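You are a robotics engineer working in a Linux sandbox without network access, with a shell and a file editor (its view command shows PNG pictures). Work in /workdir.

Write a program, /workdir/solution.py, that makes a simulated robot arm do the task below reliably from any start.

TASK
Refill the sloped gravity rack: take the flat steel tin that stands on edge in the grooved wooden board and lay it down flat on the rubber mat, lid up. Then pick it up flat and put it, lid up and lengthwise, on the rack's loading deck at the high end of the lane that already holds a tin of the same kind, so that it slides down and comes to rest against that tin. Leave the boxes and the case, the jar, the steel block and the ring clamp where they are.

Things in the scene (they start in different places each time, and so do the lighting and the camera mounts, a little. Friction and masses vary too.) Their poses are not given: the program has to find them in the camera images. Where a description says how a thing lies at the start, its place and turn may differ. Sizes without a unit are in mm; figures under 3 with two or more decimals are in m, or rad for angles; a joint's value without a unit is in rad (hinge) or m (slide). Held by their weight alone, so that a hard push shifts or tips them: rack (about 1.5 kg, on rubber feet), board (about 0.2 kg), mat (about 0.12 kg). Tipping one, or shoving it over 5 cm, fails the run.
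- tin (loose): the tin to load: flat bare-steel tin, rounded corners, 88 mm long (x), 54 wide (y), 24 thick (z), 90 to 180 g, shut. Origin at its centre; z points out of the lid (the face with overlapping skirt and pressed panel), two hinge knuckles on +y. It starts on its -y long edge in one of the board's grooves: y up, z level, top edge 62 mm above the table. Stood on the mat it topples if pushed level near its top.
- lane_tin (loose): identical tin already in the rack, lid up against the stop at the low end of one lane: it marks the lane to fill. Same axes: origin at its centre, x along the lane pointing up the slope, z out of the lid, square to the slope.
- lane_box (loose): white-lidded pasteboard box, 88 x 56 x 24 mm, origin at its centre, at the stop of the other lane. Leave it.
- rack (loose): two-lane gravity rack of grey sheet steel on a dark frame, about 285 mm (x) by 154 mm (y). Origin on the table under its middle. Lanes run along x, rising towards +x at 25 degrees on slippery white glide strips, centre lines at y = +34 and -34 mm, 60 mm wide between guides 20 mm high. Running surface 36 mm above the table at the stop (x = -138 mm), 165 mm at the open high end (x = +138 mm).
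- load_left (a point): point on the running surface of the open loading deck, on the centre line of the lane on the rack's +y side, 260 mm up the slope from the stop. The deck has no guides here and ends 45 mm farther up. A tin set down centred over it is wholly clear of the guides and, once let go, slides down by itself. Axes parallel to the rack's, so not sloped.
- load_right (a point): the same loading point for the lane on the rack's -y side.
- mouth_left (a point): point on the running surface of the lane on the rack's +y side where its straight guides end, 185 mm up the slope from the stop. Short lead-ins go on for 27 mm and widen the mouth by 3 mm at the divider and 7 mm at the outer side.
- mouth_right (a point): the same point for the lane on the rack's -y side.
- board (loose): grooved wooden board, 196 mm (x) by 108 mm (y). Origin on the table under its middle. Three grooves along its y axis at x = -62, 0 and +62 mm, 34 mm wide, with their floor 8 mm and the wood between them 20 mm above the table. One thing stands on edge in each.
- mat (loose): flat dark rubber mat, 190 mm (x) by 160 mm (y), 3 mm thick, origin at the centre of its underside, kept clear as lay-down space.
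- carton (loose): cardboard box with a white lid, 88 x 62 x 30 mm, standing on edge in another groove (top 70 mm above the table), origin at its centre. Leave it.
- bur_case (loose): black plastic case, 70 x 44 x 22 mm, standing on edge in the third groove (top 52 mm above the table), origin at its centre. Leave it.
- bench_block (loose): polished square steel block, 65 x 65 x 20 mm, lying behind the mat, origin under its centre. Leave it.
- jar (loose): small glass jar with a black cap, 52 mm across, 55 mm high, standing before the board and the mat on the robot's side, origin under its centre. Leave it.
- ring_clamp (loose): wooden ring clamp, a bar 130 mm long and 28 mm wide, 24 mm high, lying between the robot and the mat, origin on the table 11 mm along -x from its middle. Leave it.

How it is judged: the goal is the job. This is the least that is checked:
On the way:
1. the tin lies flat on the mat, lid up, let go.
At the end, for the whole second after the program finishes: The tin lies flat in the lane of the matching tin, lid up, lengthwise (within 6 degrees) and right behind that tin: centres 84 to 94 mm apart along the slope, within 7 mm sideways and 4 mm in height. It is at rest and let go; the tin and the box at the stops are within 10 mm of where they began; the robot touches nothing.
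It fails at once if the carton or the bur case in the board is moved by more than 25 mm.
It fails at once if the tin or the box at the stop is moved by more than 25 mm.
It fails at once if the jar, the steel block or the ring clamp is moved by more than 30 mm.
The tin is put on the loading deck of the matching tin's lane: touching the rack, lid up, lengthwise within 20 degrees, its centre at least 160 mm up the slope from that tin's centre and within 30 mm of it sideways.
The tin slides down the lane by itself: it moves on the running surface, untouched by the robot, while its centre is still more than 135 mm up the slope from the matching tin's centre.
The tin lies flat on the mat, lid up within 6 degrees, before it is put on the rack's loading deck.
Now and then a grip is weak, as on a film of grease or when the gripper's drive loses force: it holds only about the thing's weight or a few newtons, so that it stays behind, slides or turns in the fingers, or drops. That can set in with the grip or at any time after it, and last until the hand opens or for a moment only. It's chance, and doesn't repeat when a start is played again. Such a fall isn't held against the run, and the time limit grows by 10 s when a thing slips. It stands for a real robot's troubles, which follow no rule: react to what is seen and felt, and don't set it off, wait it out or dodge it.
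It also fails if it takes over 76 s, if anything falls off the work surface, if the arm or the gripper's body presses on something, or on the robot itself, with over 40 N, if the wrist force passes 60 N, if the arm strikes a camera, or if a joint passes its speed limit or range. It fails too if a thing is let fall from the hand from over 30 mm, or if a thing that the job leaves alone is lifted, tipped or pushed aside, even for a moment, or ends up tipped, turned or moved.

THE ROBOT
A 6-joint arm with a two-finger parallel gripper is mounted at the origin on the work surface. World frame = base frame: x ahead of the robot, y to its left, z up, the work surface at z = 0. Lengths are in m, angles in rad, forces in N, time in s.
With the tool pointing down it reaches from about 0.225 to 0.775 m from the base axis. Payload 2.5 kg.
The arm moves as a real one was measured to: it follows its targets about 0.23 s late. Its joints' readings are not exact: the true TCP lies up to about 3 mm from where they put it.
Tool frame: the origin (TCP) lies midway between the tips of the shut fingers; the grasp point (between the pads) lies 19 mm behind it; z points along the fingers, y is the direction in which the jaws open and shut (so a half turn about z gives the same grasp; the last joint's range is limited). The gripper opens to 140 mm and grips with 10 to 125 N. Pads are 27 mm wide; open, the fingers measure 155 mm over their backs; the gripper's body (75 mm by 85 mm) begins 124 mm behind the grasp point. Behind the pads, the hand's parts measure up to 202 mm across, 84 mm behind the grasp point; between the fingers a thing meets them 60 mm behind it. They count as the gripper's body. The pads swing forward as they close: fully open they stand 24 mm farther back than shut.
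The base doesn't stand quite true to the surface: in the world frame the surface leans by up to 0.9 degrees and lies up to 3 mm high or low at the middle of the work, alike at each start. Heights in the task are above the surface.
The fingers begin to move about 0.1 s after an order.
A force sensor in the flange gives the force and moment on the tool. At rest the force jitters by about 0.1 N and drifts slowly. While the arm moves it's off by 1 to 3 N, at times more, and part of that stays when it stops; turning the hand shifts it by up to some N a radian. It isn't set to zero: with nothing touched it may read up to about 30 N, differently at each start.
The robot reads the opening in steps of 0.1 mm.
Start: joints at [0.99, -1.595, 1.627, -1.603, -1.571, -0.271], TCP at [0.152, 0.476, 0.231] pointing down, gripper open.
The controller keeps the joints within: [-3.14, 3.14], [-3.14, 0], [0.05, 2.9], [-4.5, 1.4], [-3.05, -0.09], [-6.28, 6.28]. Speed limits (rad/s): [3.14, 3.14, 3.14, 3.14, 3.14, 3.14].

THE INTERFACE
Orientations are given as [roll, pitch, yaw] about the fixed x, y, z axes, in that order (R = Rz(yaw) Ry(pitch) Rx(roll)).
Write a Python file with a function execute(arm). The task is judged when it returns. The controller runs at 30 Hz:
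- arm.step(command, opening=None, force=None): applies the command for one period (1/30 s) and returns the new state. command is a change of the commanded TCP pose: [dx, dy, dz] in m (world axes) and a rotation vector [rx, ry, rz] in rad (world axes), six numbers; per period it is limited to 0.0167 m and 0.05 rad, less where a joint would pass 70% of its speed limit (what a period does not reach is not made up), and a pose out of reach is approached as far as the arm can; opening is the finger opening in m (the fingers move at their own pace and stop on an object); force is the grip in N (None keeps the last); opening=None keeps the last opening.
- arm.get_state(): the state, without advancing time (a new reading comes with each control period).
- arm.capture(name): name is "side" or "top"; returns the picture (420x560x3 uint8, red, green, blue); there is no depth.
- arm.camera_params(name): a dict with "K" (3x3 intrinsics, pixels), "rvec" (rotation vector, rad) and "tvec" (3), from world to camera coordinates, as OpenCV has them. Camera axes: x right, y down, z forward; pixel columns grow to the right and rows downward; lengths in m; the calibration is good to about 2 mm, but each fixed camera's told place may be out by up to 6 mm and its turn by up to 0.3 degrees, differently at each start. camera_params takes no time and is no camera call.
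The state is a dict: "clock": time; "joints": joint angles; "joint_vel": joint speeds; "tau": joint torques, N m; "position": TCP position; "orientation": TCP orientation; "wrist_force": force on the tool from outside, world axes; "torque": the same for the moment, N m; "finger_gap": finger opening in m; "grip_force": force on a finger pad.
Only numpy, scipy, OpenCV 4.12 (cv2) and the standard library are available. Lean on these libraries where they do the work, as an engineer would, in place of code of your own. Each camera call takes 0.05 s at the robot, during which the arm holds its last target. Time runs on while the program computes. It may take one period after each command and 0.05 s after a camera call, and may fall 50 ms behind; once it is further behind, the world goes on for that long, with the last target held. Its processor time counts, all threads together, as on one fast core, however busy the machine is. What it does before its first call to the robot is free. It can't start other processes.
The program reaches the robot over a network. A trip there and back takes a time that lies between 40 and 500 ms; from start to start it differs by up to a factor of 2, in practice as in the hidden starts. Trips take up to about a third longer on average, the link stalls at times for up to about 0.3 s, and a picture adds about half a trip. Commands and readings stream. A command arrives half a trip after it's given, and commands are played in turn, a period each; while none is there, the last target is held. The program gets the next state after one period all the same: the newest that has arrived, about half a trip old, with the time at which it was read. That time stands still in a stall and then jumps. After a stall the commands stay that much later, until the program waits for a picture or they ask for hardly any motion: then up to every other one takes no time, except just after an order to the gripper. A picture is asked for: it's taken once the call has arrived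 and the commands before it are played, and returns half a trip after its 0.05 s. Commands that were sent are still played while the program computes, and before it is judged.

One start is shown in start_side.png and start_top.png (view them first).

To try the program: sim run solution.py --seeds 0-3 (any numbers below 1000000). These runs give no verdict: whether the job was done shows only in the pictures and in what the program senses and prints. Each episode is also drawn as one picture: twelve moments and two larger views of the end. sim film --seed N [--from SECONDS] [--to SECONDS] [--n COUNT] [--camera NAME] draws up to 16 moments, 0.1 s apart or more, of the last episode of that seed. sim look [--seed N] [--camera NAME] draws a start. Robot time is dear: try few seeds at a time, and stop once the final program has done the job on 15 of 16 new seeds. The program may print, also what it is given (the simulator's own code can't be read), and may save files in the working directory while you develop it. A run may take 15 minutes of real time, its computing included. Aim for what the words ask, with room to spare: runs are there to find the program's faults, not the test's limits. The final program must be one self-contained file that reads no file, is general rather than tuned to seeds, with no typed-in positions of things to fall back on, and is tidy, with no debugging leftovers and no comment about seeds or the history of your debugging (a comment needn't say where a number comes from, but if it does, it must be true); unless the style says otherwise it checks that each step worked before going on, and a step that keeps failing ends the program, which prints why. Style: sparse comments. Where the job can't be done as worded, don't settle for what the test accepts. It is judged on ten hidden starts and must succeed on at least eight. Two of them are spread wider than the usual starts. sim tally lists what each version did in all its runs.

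View /workdir/start_side.png

View /workdir/start_top.png

```bash
cd /workdir; ls -la; sim --help; sim run --help; sim look --help; sim film --help; nproc; python3 -V
```

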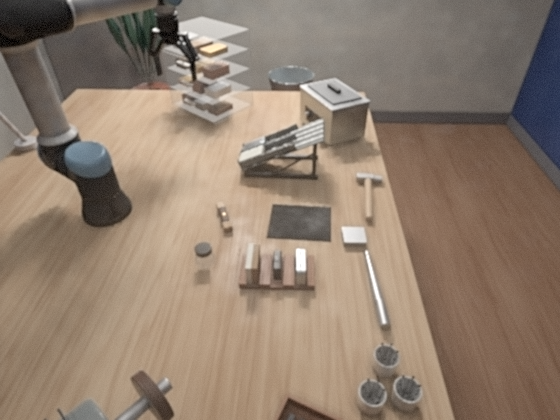

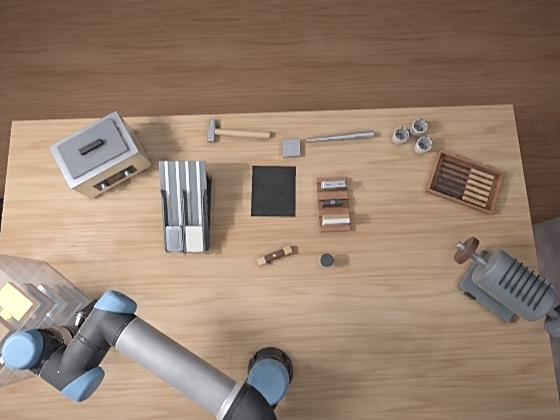

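```text
total 636
drwxr-xr-x  3 agent agent   4096 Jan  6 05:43 .
drwxr-xr-x 23 root  root    4096 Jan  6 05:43 ..
drwxr-xr-x  2 agent agent   4096 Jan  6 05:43 pics
-rw-r--r--  1 agent agent 321616 Jan  1  1970 start_side.png
-rw-r--r--  1 agent agent 313328 Jan  1  1970 start_top.png
usage: sim [-h] {run,look,film,tally} ...

positional arguments:
  {run,look,film,tally}

options:
  -h, --help            show this help message and exit
usage: sim run [-h] [--seeds SEEDS] [--film] program

positional arguments:
  program

options:
  -h, --help     show this help message and exit
  --seeds SEEDS
  --film
usage: sim look [-h] [--seed SEED] [--camera CAMERA]

options:
  -h, --help       show this help message and exit
  --seed SEED
  --camera CAMERA
usage: sim film [-h] [--seed SEED] [--from START] [--to STOP] [--n N]
                [--camera CAMERA]

options:
  -h, --help       show this help message and exit
  --seed SEED
  --from START
  --to STOP
  --n N
  --camera CAMERA
4
Python 3.13.15
```

```bash
cd /workdir; mkdir -p data; cat > grab.py <<'E'
import numpy as np, pickle, time, os
def execute(arm):
    d={'state':arm.get_state()}
    for n in ('top','side'):
        d[n+'_p']=arm.camera_params(n)
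        d[n]=[]
        for i in range(3):
            d[n].append(arm.capture(n)); print(arm.get_state()['clock'])
    print(d['state'],d['top_p'],d['side_p'])
    pickle.dump(d,open('/workdir/data/g%d.pkl'%(time.time()*1000),'wb'))
E
time sim run grab.py --seeds 0-1; ls data pics; time sim look --seed 2; ls pics; sim tally
```

```text
seed 0: ran (2.26 s)
  peaks (forces smoothed over 0.04 s; joint_speed as a share of its limit): {'wrist_N': 0.03, 'joint_speed': 0.0}
  printed:
    0.1167
    0.2833
    0.4417
    0.6083
    0.7667
    0.925
    {'clock': 0.0, 'joints': array([ 0.9897  , -1.5945  ,  1.6272  , -1.6035  , -1.5708  , -0.271308]), 'joint_vel': array([ 0.00176549, -0.00108833, -0.00317578, -0.00074692, -0.00236055,
           -0.00024064]), 'tau': array([ -0.11276384, -22.53685021, -23.68200314,  -2.68951982,
            -0.03550401,   0.02404593]), 'position': array([0.15243055, 0.47620729, 0.23119886]), 'orientation': array([ 3.14158813e+00, -2.55445470e-06,  1.26100800e+00]), 'wrist_force': array([  4.21385448,   7.60066974, -12.69933071]), 'torque': array([ 0.19311001, -0.24577299, -0.08210163]), 'grip_force': 0.0, 'finger_gap': 0.140012} {'K': array([[431.10374425,   0.        , 285.40812876],
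           [  0.        , 431.10374425, 205.03943824],
           [  0.        ,   0.        ,   1.        ]]), 'rvec': array([ 2.07953175, -2.12516043,  0.22464205]), 'tvec': array([-0.06174525,  0.56800687,  1.42971309])} {'K': array([[403.57479695,   0.        , 279.73394142],
           [  0.        , 403.57479695, 206.70884503],
           [  0.        ,   0.        ,   1.        ]]), 'rvec': array([ 2.21774099,  0.04640357, -0.02096933]), 'tvec': array([-0.55503852,  0.02672192,  1.27673491])}
seed 1: ran (2.34 s)
  peaks (forces smoothed over 0.04 s; joint_speed as a share of its limit): {'wrist_N': 0.03, 'joint_speed': 0.0}
  printed:
    0.125
    0.3167
    0.4833
    0.6583
    0.8333
    0.9917
    {'clock': 0.0, 'joints': array([ 0.9897  , -1.5945  ,  1.6272  , -1.6035  , -1.5708  , -0.271296]), 'joint_vel': array([-0.0004228 ,  0.00045426, -0.00270905,  0.00043839,  0.00372878,
            0.00252049]), 'tau': array([ -0.09973068, -22.61566168, -23.65225694,  -2.68059433,
             0.03091009,   0.05597362]), 'position': array([0.15243055, 0.47620729, 0.23119886]), 'orientation': array([ 3.14158813e+00, -2.55450898e-06,  1.26099600e+00]), 'wrist_force': array([ 0.99418158, -7.6012631 , -3.28428113]), 'torque': array([-0.07561831,  0.0319276 , -0.08275313]), 'grip_force': 0.0, 'finger_gap': 0.140012} {'K': array([[431.10374425,   0.        , 285.40812876],
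           [  0.        , 431.10374425, 205.03943824],
           [  0.        ,   0.        ,   1.        ]]), 'rvec': array([ 2.05777741, -2.13488266,  0.22406877]), 'tvec': array([-0.03672646,  0.564574  ,  1.45110869])} {'K': array([[403.57479695,   0.        , 279.73394142],
           [  0.        , 403.57479695, 206.70884503],
           [  0.        ,   0.        ,   1.        ]]), 'rvec': array([ 2.23142971,  0.00631575, -0.04220227]), 'tvec': array([-0.55221277,  0.05071137,  1.27533163])}
2 run
data:
g1799215140737.pkl
g1799215140839.pkl

pics:
picture: /workdir/pics/look_1.png
look_1.png
version 1, grab.py: 2 runs, on seeds 0-1; peak wrist force 0 N, highest fall 0 mm, largest shift of a thing to be left alone 0 mm
The program as it stands hasn't run.

real	0m7.969s
user	0m0.043s
sys	0m0.003s

real	0m3.692s
user	0m0.035s
sys	0m0.013s
```

```bash
cd /workdir; cat > v.py <<'E'
import pickle,glob,cv2,numpy as np
fs=sorted(glob.glob('data/g*.pkl'))
d=pickle.load(open(fs[0],'rb'))
for n in('top','side'):
    p=d[n+'_p'];R=cv2.Rodrigues(p['rvec'])[0];print(n,-R.T@p['tvec'])
    print(np.std(d[n][0].astype(float)-d[n][1])/1.414)
t=np.mean(d['top'],0).astype(np.uint8)[130:290,140:380]
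s=np.mean(d['side'],0).astype(np.uint8)[105:305,180:400]
cv2.imwrite('a.png',cv2.resize(t,None,fx=6,fy=6,interpolation=cv2.INTER_CUBIC)[...,::-1])
cv2.imwrite('b.png',cv2.resize(s,None,fx=6,fy=6,interpolation=cv2.INTER_CUBIC)[...,::-1])
E
python3 v.py; python3 -c "
import cv2;print(cv2.imread('/workdir/pics/look_1.png').shape)"; pip list 2>/dev/null
```

View /workdir/a.png

View /workdir/b.png

View /workdir/pics/look_1.png

```text
top [ 0.24157198 -0.08040242  1.5184539 ]
1.6816115922652404
side [ 0.59451976 -0.97872674  0.79213261]
2.731334374835675
(420, 560, 3)
```

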